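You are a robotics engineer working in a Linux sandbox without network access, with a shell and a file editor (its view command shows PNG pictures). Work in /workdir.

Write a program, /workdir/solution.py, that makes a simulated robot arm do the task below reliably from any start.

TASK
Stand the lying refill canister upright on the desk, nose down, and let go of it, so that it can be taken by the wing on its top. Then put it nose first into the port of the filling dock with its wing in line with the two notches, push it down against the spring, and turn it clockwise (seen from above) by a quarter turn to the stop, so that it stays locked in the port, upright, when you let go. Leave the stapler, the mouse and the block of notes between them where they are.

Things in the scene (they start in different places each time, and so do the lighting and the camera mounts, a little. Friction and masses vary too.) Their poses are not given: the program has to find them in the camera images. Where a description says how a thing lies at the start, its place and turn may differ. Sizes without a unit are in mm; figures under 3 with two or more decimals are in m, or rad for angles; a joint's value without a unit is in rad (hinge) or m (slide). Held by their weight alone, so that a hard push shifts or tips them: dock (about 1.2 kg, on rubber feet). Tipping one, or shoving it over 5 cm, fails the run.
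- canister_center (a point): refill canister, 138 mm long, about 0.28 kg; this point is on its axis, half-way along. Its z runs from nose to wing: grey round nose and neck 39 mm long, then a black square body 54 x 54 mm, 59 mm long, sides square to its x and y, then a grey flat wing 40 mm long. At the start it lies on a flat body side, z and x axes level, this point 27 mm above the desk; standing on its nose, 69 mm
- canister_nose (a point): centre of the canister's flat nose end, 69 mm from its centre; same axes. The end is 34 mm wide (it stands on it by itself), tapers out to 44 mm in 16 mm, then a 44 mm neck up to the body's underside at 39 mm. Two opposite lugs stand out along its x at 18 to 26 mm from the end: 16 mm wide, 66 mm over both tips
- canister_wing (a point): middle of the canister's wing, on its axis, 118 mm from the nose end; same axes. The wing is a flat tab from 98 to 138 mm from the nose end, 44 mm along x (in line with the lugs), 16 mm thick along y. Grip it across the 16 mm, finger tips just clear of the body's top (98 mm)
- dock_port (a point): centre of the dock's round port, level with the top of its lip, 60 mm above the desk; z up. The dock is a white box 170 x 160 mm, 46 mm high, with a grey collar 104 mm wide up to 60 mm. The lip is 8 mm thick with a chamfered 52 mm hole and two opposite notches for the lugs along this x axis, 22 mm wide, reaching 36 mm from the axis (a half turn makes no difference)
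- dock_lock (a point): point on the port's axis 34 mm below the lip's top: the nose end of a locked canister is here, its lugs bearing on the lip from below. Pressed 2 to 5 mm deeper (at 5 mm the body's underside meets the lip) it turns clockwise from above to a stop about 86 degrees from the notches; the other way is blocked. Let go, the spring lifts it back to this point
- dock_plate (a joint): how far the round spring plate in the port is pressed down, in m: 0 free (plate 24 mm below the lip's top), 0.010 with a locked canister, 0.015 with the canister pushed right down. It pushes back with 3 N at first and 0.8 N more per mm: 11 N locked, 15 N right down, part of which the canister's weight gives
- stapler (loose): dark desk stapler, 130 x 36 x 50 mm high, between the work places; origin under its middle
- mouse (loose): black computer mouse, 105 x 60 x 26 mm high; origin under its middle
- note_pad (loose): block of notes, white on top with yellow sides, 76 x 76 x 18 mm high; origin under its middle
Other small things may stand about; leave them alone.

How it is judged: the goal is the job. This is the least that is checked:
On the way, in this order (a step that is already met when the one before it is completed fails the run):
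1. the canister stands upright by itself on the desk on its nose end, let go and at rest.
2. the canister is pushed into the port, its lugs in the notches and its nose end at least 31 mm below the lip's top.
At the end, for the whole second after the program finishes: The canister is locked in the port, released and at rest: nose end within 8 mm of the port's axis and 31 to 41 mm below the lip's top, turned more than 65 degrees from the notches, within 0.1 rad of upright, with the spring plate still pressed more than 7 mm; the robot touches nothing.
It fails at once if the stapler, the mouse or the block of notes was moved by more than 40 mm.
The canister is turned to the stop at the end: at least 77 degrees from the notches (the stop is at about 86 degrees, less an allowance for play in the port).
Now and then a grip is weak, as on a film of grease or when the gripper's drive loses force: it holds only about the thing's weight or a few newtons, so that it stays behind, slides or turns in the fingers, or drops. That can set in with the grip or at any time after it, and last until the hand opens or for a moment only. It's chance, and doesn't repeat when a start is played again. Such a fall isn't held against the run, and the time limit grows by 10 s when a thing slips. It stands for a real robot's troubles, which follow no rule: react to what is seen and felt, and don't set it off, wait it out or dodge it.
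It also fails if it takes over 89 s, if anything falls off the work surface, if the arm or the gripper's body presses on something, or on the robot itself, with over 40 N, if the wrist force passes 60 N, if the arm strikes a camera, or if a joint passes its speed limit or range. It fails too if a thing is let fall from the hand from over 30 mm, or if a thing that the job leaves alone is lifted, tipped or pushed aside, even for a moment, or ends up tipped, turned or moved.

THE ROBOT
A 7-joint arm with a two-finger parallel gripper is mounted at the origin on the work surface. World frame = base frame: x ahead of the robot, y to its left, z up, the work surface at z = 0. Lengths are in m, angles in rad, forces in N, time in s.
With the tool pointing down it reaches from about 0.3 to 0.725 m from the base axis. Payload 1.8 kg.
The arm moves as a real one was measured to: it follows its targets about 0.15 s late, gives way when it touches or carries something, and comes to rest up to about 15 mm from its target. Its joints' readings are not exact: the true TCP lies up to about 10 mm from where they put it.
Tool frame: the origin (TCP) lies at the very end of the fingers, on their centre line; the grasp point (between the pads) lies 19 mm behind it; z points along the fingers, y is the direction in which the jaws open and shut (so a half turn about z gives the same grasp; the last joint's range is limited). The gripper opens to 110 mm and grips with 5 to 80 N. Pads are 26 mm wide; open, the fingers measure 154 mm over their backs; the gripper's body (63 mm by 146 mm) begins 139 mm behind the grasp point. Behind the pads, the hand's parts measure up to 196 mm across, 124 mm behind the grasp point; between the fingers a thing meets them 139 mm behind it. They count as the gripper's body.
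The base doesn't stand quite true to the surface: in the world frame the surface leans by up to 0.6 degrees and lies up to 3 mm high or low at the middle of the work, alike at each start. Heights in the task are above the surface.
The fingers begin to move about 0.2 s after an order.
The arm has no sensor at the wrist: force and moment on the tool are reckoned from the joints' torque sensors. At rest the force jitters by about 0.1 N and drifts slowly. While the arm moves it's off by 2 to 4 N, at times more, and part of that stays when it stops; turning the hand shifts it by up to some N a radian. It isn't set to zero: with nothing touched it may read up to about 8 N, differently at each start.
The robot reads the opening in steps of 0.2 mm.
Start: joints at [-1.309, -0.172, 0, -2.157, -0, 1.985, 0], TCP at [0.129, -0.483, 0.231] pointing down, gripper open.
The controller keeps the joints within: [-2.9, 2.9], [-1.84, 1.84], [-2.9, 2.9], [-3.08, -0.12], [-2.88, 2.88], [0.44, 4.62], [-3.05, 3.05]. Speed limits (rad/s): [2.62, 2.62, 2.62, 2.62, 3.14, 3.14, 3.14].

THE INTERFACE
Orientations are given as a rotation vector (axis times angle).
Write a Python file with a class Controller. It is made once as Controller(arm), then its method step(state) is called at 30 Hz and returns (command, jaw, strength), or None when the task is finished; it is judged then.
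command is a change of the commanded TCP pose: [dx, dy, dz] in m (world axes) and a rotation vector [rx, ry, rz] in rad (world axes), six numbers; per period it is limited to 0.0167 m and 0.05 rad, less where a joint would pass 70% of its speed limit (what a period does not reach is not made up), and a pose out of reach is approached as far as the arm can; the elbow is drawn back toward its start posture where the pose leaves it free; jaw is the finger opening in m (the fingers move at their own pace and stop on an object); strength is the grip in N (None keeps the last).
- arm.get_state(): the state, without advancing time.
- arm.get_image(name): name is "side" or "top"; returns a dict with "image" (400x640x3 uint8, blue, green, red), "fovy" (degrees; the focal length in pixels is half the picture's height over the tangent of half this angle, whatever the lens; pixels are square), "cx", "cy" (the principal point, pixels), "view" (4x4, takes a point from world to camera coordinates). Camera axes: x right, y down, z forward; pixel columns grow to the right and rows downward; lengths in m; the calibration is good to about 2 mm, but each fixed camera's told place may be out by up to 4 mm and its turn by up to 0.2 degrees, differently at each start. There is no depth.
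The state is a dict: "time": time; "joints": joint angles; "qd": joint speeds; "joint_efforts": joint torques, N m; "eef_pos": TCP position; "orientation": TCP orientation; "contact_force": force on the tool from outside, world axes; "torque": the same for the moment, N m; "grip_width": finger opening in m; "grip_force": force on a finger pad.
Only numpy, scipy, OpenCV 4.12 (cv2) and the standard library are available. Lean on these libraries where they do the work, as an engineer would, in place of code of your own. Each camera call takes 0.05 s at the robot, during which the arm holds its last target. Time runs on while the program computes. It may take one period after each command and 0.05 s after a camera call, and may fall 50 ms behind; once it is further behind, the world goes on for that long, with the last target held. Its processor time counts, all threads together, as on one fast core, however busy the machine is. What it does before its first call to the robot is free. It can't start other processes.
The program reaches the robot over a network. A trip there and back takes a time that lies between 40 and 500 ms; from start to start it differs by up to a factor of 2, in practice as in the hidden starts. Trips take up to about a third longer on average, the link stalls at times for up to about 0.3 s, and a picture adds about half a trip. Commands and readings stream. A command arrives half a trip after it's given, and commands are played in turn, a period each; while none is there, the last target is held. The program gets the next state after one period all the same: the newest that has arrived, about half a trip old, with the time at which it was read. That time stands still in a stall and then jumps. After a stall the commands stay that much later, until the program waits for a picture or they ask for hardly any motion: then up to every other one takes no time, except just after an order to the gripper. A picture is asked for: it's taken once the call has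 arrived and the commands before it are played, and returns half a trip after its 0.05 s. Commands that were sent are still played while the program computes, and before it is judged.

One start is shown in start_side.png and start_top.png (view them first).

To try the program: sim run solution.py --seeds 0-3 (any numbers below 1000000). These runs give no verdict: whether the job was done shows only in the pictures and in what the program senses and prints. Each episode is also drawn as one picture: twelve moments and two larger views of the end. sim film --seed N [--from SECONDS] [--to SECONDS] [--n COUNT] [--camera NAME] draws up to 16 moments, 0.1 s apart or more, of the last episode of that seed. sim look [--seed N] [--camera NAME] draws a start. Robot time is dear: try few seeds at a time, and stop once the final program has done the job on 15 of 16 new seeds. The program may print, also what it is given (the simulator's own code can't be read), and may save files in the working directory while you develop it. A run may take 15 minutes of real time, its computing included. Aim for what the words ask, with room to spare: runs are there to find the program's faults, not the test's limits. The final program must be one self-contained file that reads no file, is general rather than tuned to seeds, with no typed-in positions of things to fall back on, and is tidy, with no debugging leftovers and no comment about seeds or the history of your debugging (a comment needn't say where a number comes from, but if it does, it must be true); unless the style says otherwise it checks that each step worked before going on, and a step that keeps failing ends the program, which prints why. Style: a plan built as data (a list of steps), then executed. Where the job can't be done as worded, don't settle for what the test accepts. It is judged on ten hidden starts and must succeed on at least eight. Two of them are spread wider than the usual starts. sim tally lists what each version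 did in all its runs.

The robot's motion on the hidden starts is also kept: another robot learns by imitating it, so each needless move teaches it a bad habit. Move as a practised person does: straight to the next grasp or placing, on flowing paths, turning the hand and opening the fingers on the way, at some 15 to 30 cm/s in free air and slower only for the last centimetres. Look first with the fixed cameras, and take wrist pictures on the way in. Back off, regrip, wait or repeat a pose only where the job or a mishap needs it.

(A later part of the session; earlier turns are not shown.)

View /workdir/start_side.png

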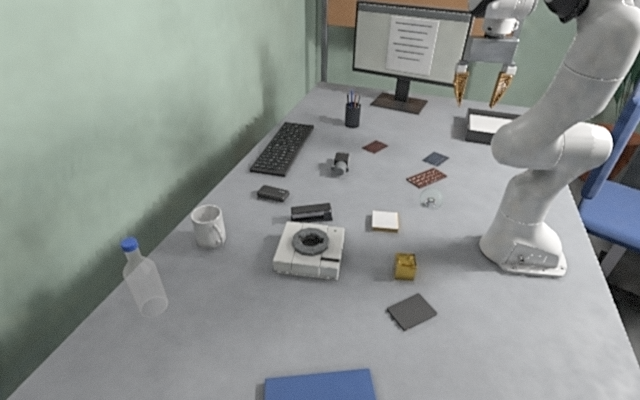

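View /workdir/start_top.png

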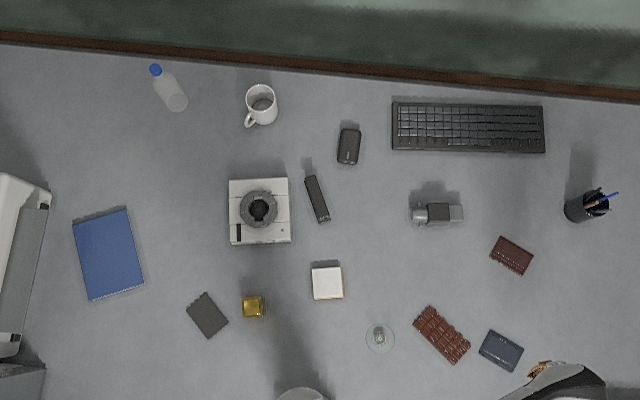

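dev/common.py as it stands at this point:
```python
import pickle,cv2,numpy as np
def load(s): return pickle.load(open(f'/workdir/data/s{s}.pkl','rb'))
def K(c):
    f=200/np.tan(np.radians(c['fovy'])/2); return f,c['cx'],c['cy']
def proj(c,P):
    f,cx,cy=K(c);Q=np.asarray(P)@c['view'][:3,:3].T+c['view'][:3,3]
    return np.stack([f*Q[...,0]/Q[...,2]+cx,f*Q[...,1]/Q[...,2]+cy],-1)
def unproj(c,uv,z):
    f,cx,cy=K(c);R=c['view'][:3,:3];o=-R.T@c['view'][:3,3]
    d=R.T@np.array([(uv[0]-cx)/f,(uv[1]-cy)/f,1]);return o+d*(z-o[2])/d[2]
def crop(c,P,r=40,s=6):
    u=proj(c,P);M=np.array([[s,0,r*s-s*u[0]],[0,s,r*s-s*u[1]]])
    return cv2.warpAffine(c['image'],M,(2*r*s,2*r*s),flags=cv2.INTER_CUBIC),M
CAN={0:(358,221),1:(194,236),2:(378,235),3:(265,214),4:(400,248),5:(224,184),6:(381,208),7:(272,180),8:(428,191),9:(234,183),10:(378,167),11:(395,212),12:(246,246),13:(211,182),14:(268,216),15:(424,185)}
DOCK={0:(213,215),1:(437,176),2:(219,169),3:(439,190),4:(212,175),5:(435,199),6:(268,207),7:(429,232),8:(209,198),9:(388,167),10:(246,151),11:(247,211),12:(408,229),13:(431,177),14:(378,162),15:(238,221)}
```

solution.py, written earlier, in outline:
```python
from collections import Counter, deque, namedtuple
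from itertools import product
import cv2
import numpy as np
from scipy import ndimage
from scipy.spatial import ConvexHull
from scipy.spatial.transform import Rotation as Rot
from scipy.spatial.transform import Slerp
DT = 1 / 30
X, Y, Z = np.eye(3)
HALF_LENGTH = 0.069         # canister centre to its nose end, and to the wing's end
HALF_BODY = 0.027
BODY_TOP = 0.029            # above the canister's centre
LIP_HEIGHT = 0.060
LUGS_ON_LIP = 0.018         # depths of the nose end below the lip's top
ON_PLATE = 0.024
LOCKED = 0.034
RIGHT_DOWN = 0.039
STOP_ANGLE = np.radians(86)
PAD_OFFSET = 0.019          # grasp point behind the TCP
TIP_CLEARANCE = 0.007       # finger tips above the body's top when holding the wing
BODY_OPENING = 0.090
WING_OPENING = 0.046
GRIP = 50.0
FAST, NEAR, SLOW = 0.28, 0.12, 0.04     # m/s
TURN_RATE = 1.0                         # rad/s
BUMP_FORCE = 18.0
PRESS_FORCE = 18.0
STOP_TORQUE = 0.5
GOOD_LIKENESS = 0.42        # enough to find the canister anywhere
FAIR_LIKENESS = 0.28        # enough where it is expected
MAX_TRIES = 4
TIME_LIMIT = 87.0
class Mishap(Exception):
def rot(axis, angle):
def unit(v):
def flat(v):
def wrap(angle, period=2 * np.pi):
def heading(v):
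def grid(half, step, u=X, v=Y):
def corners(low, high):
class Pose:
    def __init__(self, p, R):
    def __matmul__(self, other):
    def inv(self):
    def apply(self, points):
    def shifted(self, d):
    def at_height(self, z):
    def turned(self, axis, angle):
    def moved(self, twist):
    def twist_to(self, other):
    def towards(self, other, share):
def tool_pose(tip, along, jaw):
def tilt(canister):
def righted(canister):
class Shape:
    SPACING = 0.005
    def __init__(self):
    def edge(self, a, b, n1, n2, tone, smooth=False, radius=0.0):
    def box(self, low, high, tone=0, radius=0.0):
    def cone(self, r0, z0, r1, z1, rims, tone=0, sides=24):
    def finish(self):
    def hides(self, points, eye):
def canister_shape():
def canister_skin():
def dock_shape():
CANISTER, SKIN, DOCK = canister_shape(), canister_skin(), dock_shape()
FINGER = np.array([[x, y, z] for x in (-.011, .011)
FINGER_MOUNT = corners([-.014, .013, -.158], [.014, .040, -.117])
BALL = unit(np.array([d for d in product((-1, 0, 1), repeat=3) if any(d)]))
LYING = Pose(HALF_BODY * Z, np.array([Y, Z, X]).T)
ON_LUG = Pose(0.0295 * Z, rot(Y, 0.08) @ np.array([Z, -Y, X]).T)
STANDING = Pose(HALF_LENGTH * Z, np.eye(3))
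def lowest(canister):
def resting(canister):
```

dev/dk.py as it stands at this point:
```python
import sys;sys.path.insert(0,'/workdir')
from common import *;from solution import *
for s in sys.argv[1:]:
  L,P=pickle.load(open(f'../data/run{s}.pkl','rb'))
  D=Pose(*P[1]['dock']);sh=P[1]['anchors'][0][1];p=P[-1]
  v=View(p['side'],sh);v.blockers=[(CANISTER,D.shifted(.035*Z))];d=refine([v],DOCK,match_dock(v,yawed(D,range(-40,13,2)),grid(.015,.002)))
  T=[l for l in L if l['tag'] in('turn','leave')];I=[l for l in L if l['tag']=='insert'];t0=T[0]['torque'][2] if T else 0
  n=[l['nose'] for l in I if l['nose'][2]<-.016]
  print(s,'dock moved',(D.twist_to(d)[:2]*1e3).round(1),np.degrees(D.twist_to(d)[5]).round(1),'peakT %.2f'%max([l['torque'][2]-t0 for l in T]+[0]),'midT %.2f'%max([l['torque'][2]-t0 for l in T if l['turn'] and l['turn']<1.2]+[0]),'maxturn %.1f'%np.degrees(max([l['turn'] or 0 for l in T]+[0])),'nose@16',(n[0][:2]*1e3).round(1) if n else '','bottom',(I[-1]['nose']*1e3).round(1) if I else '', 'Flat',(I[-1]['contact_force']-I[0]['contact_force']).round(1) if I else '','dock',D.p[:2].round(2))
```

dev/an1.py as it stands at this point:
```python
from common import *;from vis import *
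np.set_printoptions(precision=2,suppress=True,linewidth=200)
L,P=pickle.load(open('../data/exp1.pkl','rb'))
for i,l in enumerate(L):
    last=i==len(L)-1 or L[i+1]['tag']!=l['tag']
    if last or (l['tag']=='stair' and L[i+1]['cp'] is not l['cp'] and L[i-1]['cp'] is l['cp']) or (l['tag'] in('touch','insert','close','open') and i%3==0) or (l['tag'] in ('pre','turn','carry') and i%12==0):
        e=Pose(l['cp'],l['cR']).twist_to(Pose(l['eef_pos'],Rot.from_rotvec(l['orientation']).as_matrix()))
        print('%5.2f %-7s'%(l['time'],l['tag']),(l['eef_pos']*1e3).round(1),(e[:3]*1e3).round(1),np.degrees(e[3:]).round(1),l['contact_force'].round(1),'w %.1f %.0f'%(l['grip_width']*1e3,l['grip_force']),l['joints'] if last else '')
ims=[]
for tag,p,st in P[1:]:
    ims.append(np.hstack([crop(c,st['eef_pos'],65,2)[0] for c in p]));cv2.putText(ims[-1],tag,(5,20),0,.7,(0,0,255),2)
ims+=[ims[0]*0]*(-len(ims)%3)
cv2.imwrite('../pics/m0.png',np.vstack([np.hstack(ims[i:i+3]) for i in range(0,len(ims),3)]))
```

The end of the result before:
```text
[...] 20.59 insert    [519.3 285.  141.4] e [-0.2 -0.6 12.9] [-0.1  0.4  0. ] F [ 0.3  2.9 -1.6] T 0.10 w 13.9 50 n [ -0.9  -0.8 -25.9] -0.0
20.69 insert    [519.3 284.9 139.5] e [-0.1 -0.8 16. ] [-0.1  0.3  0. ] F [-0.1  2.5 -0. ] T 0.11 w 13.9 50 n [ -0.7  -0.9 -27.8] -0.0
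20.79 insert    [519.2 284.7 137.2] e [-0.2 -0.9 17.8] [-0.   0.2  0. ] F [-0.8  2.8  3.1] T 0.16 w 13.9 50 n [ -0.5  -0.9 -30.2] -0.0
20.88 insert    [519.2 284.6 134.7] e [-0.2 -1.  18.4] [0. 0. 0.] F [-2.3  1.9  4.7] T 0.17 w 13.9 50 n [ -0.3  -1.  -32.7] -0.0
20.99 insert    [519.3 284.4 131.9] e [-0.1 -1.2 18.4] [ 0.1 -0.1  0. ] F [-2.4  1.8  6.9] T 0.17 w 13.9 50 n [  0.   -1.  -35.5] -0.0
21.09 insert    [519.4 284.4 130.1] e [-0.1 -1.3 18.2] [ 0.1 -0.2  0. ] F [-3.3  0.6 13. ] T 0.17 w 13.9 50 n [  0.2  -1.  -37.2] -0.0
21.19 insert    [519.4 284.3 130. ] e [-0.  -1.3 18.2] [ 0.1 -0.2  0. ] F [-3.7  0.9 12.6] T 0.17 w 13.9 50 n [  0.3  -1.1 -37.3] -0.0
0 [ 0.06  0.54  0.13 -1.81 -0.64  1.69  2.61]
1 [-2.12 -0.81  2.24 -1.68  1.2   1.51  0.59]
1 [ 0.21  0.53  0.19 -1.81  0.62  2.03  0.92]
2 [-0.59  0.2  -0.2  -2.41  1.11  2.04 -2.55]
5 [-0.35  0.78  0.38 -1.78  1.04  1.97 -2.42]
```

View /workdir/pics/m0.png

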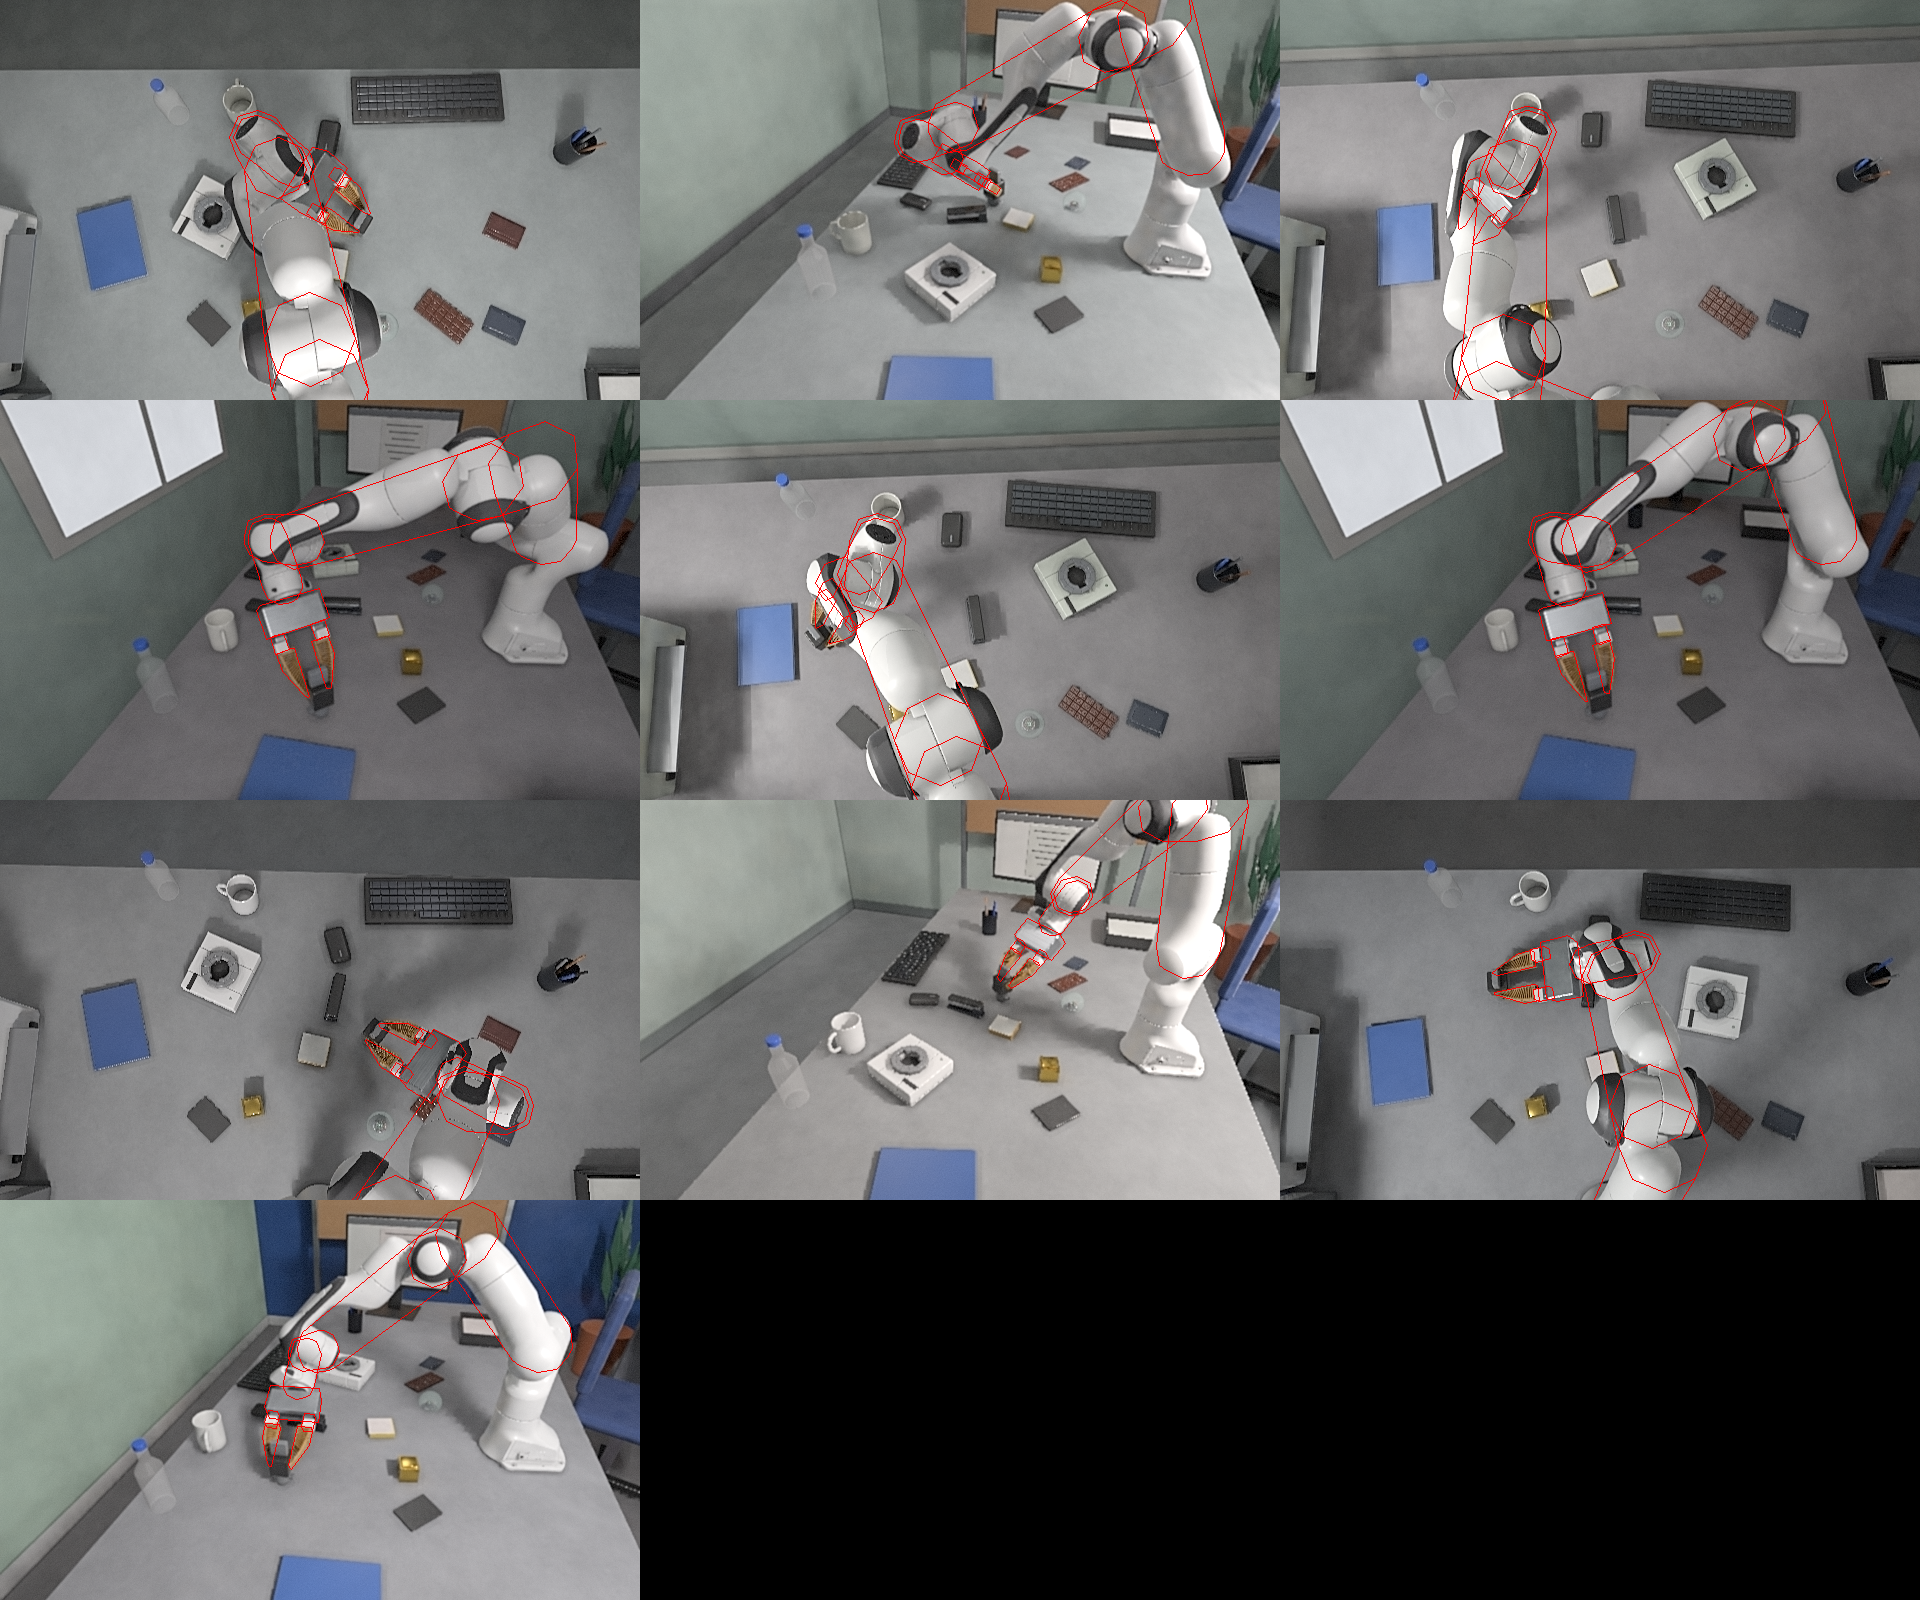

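```bash
cd /workdir/dev; cat > an8.py <<'E'
import sys;sys.path.insert(0,'/workdir')
from common import *;from solution import *
def plot(series,w=1700,h=190,lim=None,title=''):
    im=np.full((h,w,3),255,'u1');cols=[(255,0,0),(0,0,255),(0,160,0),(0,0,0),(200,0,200),(0,160,200)]
    lo,hi=lim;x0=min(x.min() for x,y in series);x1=max(x.max() for x,y in series)
    cv2.line(im,(0,int(h*hi/(hi-lo))),(w,int(h*hi/(hi-lo))),(200,200,200))
    for (x,y),c in zip(series,cols): cv2.polylines(im,[np.c_[(x-x0)/(x1-x0)*w,(hi-y)/(hi-lo)*h].astype('i')],False,c,1,cv2.LINE_AA)
    cv2.putText(im,f'{title} {lim} x {x0:.1f}..{x1:.1f}',(5,15),0,.5,(0,0,0));im[-1]=0;return im
if __name__=='__main__':
  ims=[];S1=[];S2=[]
  for s in range(6):
    L,P=pickle.load(open(f'../data/run{s}.pkl','rb'));T=[l for l in L if l['tag']=='turn']
    a=np.degrees([l['turn'] for l in T]);S1.append((a,np.array([l['joint_efforts'][6]-T[0]['joint_efforts'][6] for l in T])));S2.append((a,np.array([l['torque'][2]-T[0]['torque'][2] for l in T])))
  ims=[plot(S1,lim=(-.5,1.5),title='j7'),plot(S2,lim=(-1.5,1.5),title='Tz')]
  L,P=pickle.load(open('../data/run0.pkl','rb'));L=[l for l in L if 11<l['time']<19]
  t=np.array([l['time'] for l in L]);q=np.array([l['joints'] for l in L]);qt=[]
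  for l in L:
    x=l['joints'][None].copy()
    for k in range(4):
        F=joint_frames(x)[0,6];x=x+joint_motion(x,Pose(F[:3,3]+TOOL_LENGTH*F[:3,2],F[:3,:3]).twist_to(Pose(l['sp'],l['sR']))[None],0)[0]
    qt.append(x[0])
  qt=np.array(qt);qd=np.array([l['qd'] for l in L])
  for j in (0,1,3,4,5):
    e=np.interp(t-.24,t,qt[:,j])-q[:,j];ims.append(plot([(t,e),(t,qd[:,j]*.1)],lim=(-.035,.035),title='j%d err, qd/10'%(j+1)))
  cv2.imwrite('../pics/m0.png',np.vstack(ims))
E
python3 an8.py
```

View /workdir/pics/m0.png

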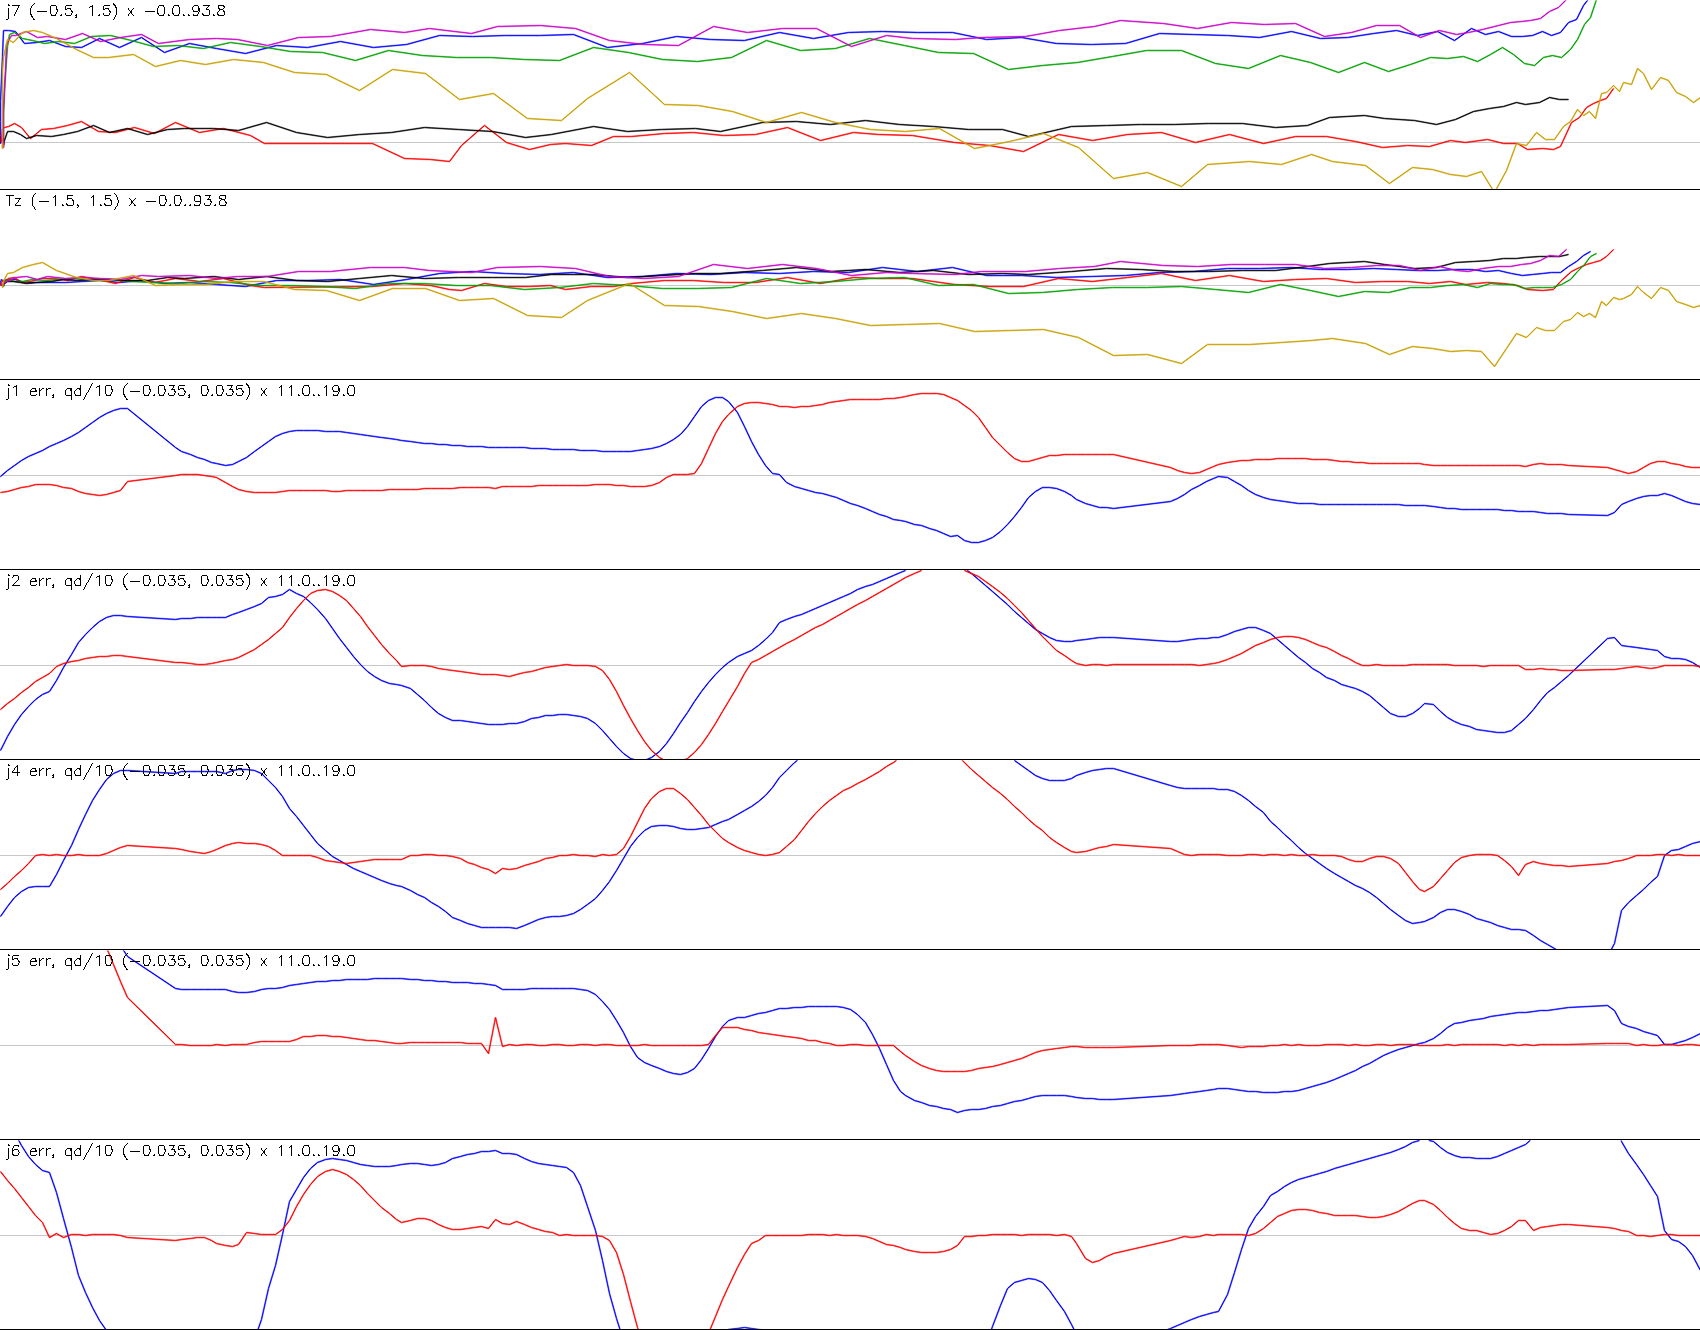

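```bash
cd /workdir/dev; cat > an9.py <<'E'
from an8 import *
np.set_printoptions(precision=1,suppress=True,linewidth=200)
def recon(L):
  qt=[]
  for l in L:
    x=l['joints'][None].copy();S=Pose(l['sp'],l['sR']) if 'sp' in l else Pose(l['cp'],l['cR'])
    for k in range(4):
        F=joint_frames(x)[0,6];x=x+joint_motion(x,Pose(F[:3,3]+TOOL_LENGTH*F[:3,2],F[:3,:3]).twist_to(S)[None],0)[0]
    qt.append(x[0])
  return np.array(qt)
L,P=pickle.load(open('../data/run0.pkl','rb'))
for l in L[::8]:
    if 11<l['time']<14: e=Pose(l['eef_pos'],rot(l['orientation'],1)).twist_to(Pose(l['sp'],l['sR']));print('%.1f'%l['time'],e[:3]*1e3,np.degrees(e[3:]),l['trim']*1e3)
L,P=pickle.load(open('../data/exp1.pkl','rb'));L=[l for l in L if 4.5<l['time']<21]
t=np.array([l['time'] for l in L]);q=np.array([l['joints'] for l in L]);qt=recon(L);qd=np.array([l['qd'] for l in L])
ims=[plot([(t,np.interp(t-.24,t,qt[:,j])-q[:,j]),(t,qd[:,j]*.1)],lim=(-.035,.035),title='j%d err, qd/10'%(j+1)) for j in range(7)]
cv2.imwrite('../pics/m0.png',np.vstack(ims))
E
python3 an9.py
```

View /workdir/pics/m0.png

```text
11.2 [-5.7  9.1 -5.2] [ 9.3  2.1 15.4] [-1.   3.7 -1.9 16.9 -8.2  8.9]
11.5 [ 0.4 10.8  0.3] [3.5 1.2 6. ] [-0.7  4.  -1.7 15.9 -8.3  9.6]
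11.9 [-1.3  1.6  1.1] [1.  1.7 0. ] [ 0.6  2.9  0.5 13.3 -1.2  6.6]
12.2 [  7.1  -0.  -19.7] [0.7 0.6 0.4] [ 1.5  1.2  1.9 11.4  5.5  2.3]
12.5 [  9.3   0.7 -27.4] [ 0.7 -0.7  0.4] [ 2.2  0.6  1.9 10.3  6.3  0.6]
12.7 [ 7.1  2.3 -3.1] [ 0.8 -1.8  0.3] [ 2.7  0.5  1.9  9.7  0.6 -1.1]
13.0 [4.4 3.6 4.2] [ 0.8 -2.2  0.2] [ 2.1  0.9  2.   9.7 -8.8 -2.9]
13.3 [-0.   4.4  1.7] [ 0.8 -1.8  0.2] [  0.1   1.6   1.4  10.  -11.8  -3.5]
13.5 [-1.4  4.2  3.2] [ 0.8 -0.9  0.4] [-3.9  2.4 -0.6  8.8 -9.6 -2.2]
13.8 [-6.8  1.5 34.2] [ 0.2  0.2 -0.1] [-3.8  2.4 -0.7  8.9 -8.5 -2.1]
```

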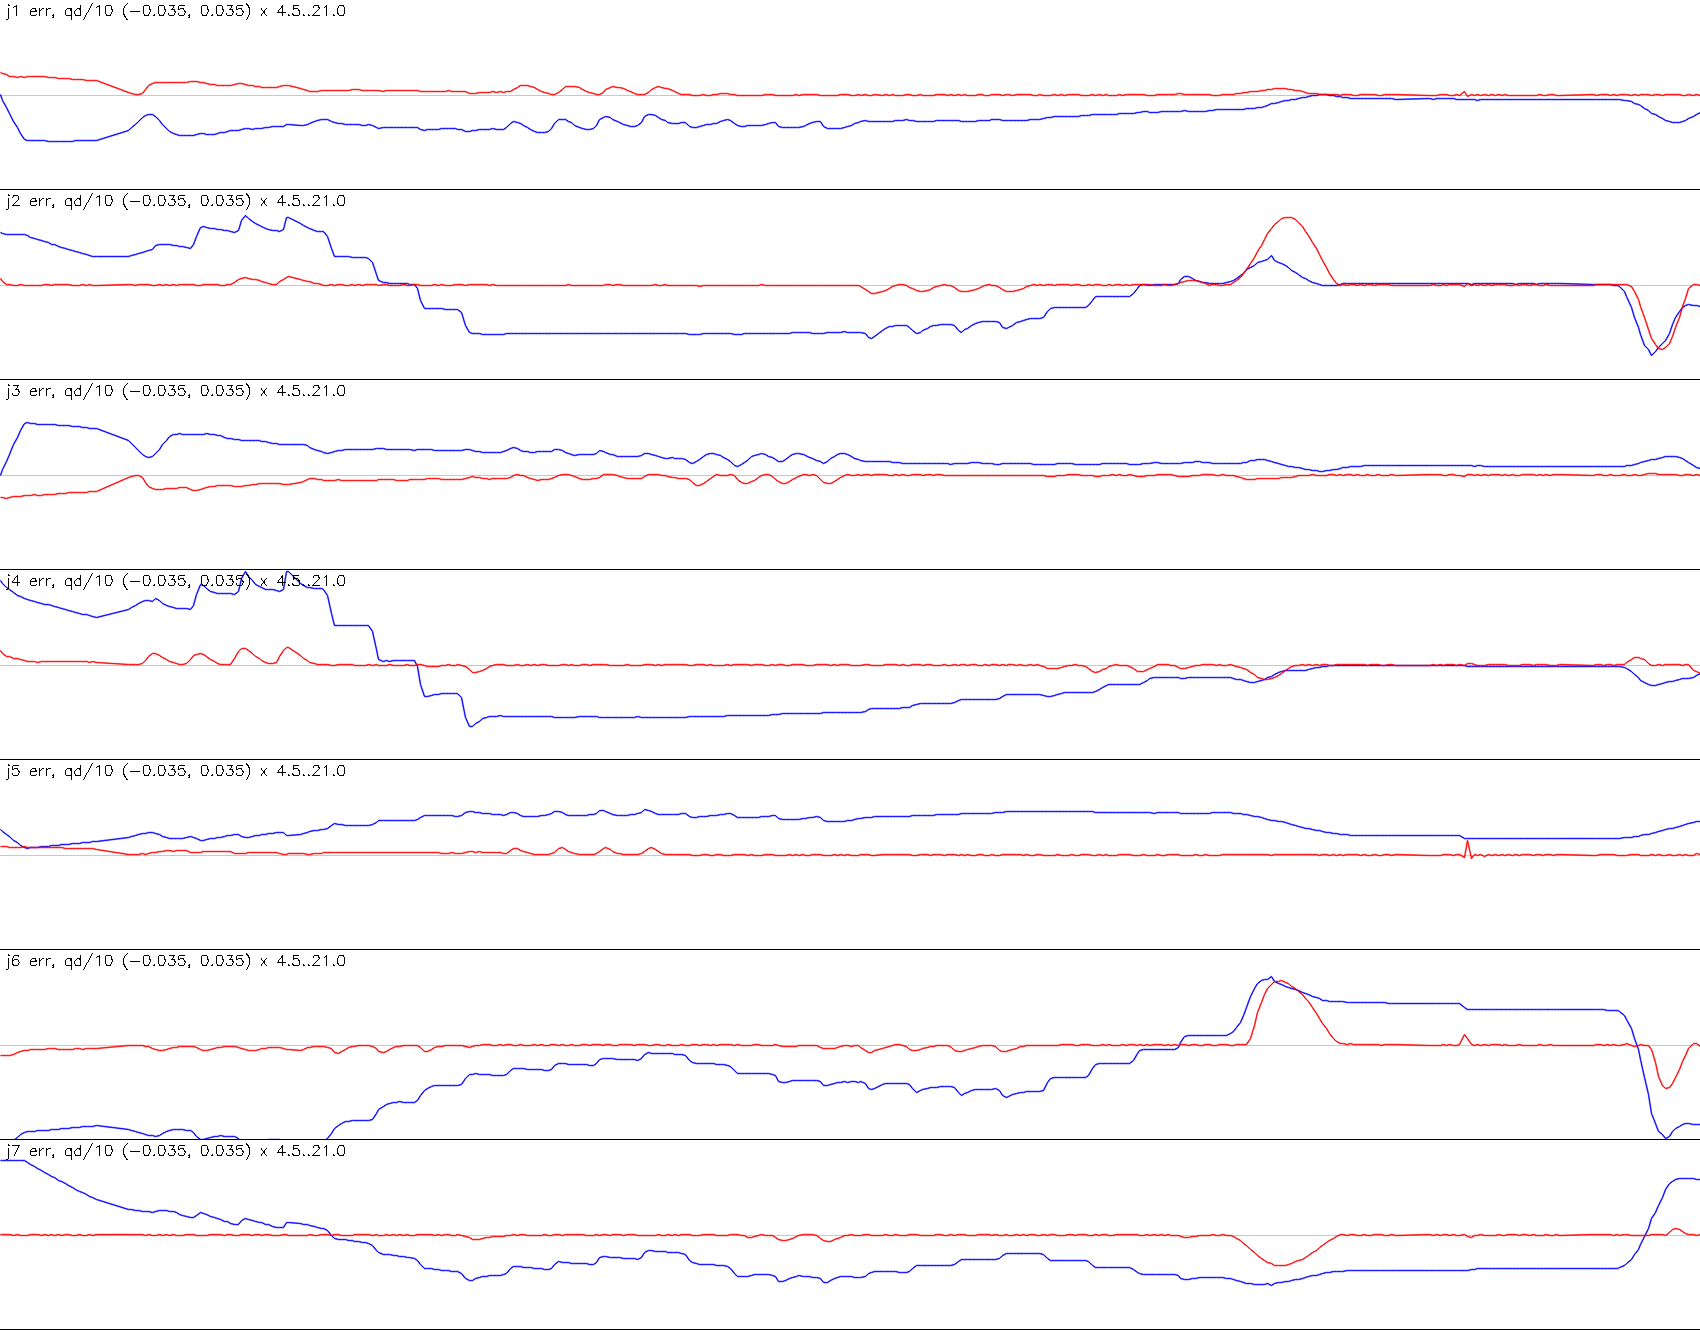

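```bash
cd /workdir/dev; cat > an10.py <<'E'
import sys;sys.path.insert(0,'/workdir')
from common import *;from solution import *
from scipy.optimize import least_squares
np.set_printoptions(precision=2,suppress=True,linewidth=200)
# Steady slow motion only: every joint that moves has its full friction, the others are left free.
D=[]
for s in ['exp1']+['run%d'%k for k in range(6)]:
    L,P=pickle.load(open(f'../data/{s}.pkl','rb'));t=np.array([l['time'] for l in L])
    sent=[Pose(l['sp'],l['sR']) if 'sp' in l else Pose(l['cp'],l['cR']) for l in L]
    for i in range(14,len(L)):
        l=L[i]
        if s=='exp1' and t[i]>21: break
        if abs(t[i]-t[i-13]-13/30)>.025 or l['grip_force']>0 or l['tag'] in('leave','free_hand') or abs(l['qd']).max()>.35: continue
        R=Pose(l['eef_pos'],rot(l['orientation'],1));J=joint_motion(l['joints'][None],np.zeros((1,6)),0)[1][0]
        D.append((J,l['qd'],np.array([R.twist_to(sent[i-k]) for k in (3,4,5,6)]),l['joints'],s))
J=np.array([d[0] for d in D]);qd=np.array([d[1] for d in D]);E=np.array([d[2] for d in D]);print(len(D))
W=np.array([1,1,1,.35,.35,.35])
def res(p,off,Kq):
    kx,kr,lag=p[:3];f=p[3:10];Jf=J.copy()
    F=joint_frames(np.array([d[3] for d in D]))[:,6,:3,2]*-off
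    Jf[:,:3]+=np.cross(J[:,3:].transpose(0,2,1),F[:,None]).transpose(0,2,1)
    K=np.diag(Kq)+Jf.transpose(0,2,1)@(np.r_[[kx]*3,[kr]*3][:,None]*Jf)
    C=J@np.linalg.inv(K);mov=abs(qd)>.006
    r=(E[:,1]-lag*(J@qd[...,None])[...,0]-(C@(f*np.sign(qd)*mov)[...,None])[...,0])*W
    A=W[:,None]*C*(f*~mov)[:,None];At=A.transpose(0,2,1)
    u=np.linalg.solve(At@A+.0015**2*np.eye(7),At@r[...,None])
    return np.c_[r-(A@u)[...,0],.0015*u[...,0]].ravel()*1e3
for off in (0,.12,.2413):
  for Kq in ([40,30,50,25,35,25,10],):
    r=least_squares(res,[750,15,.14]+[1.]*7,args=(off,Kq),loss='soft_l1',x_scale=[300,10,.1]+[1]*7);print(off,r.x,np.sqrt(2*r.cost/len(D)/6))
E
python3 an10.py
```

```text
1092
0 [119.36  -0.06   0.08   0.78   0.57   0.96   0.59   0.93   1.03   0.3 ] 1.5630144952046832
0.12 [316.52   1.65   0.08   1.09   0.97   1.39   0.95   1.     1.02   0.32] 1.4414905909599045
0.2413 [664.31   2.92   0.09   1.01   1.5    1.37   1.27   0.89   0.79   0.3 ] 1.3845810505249232
```

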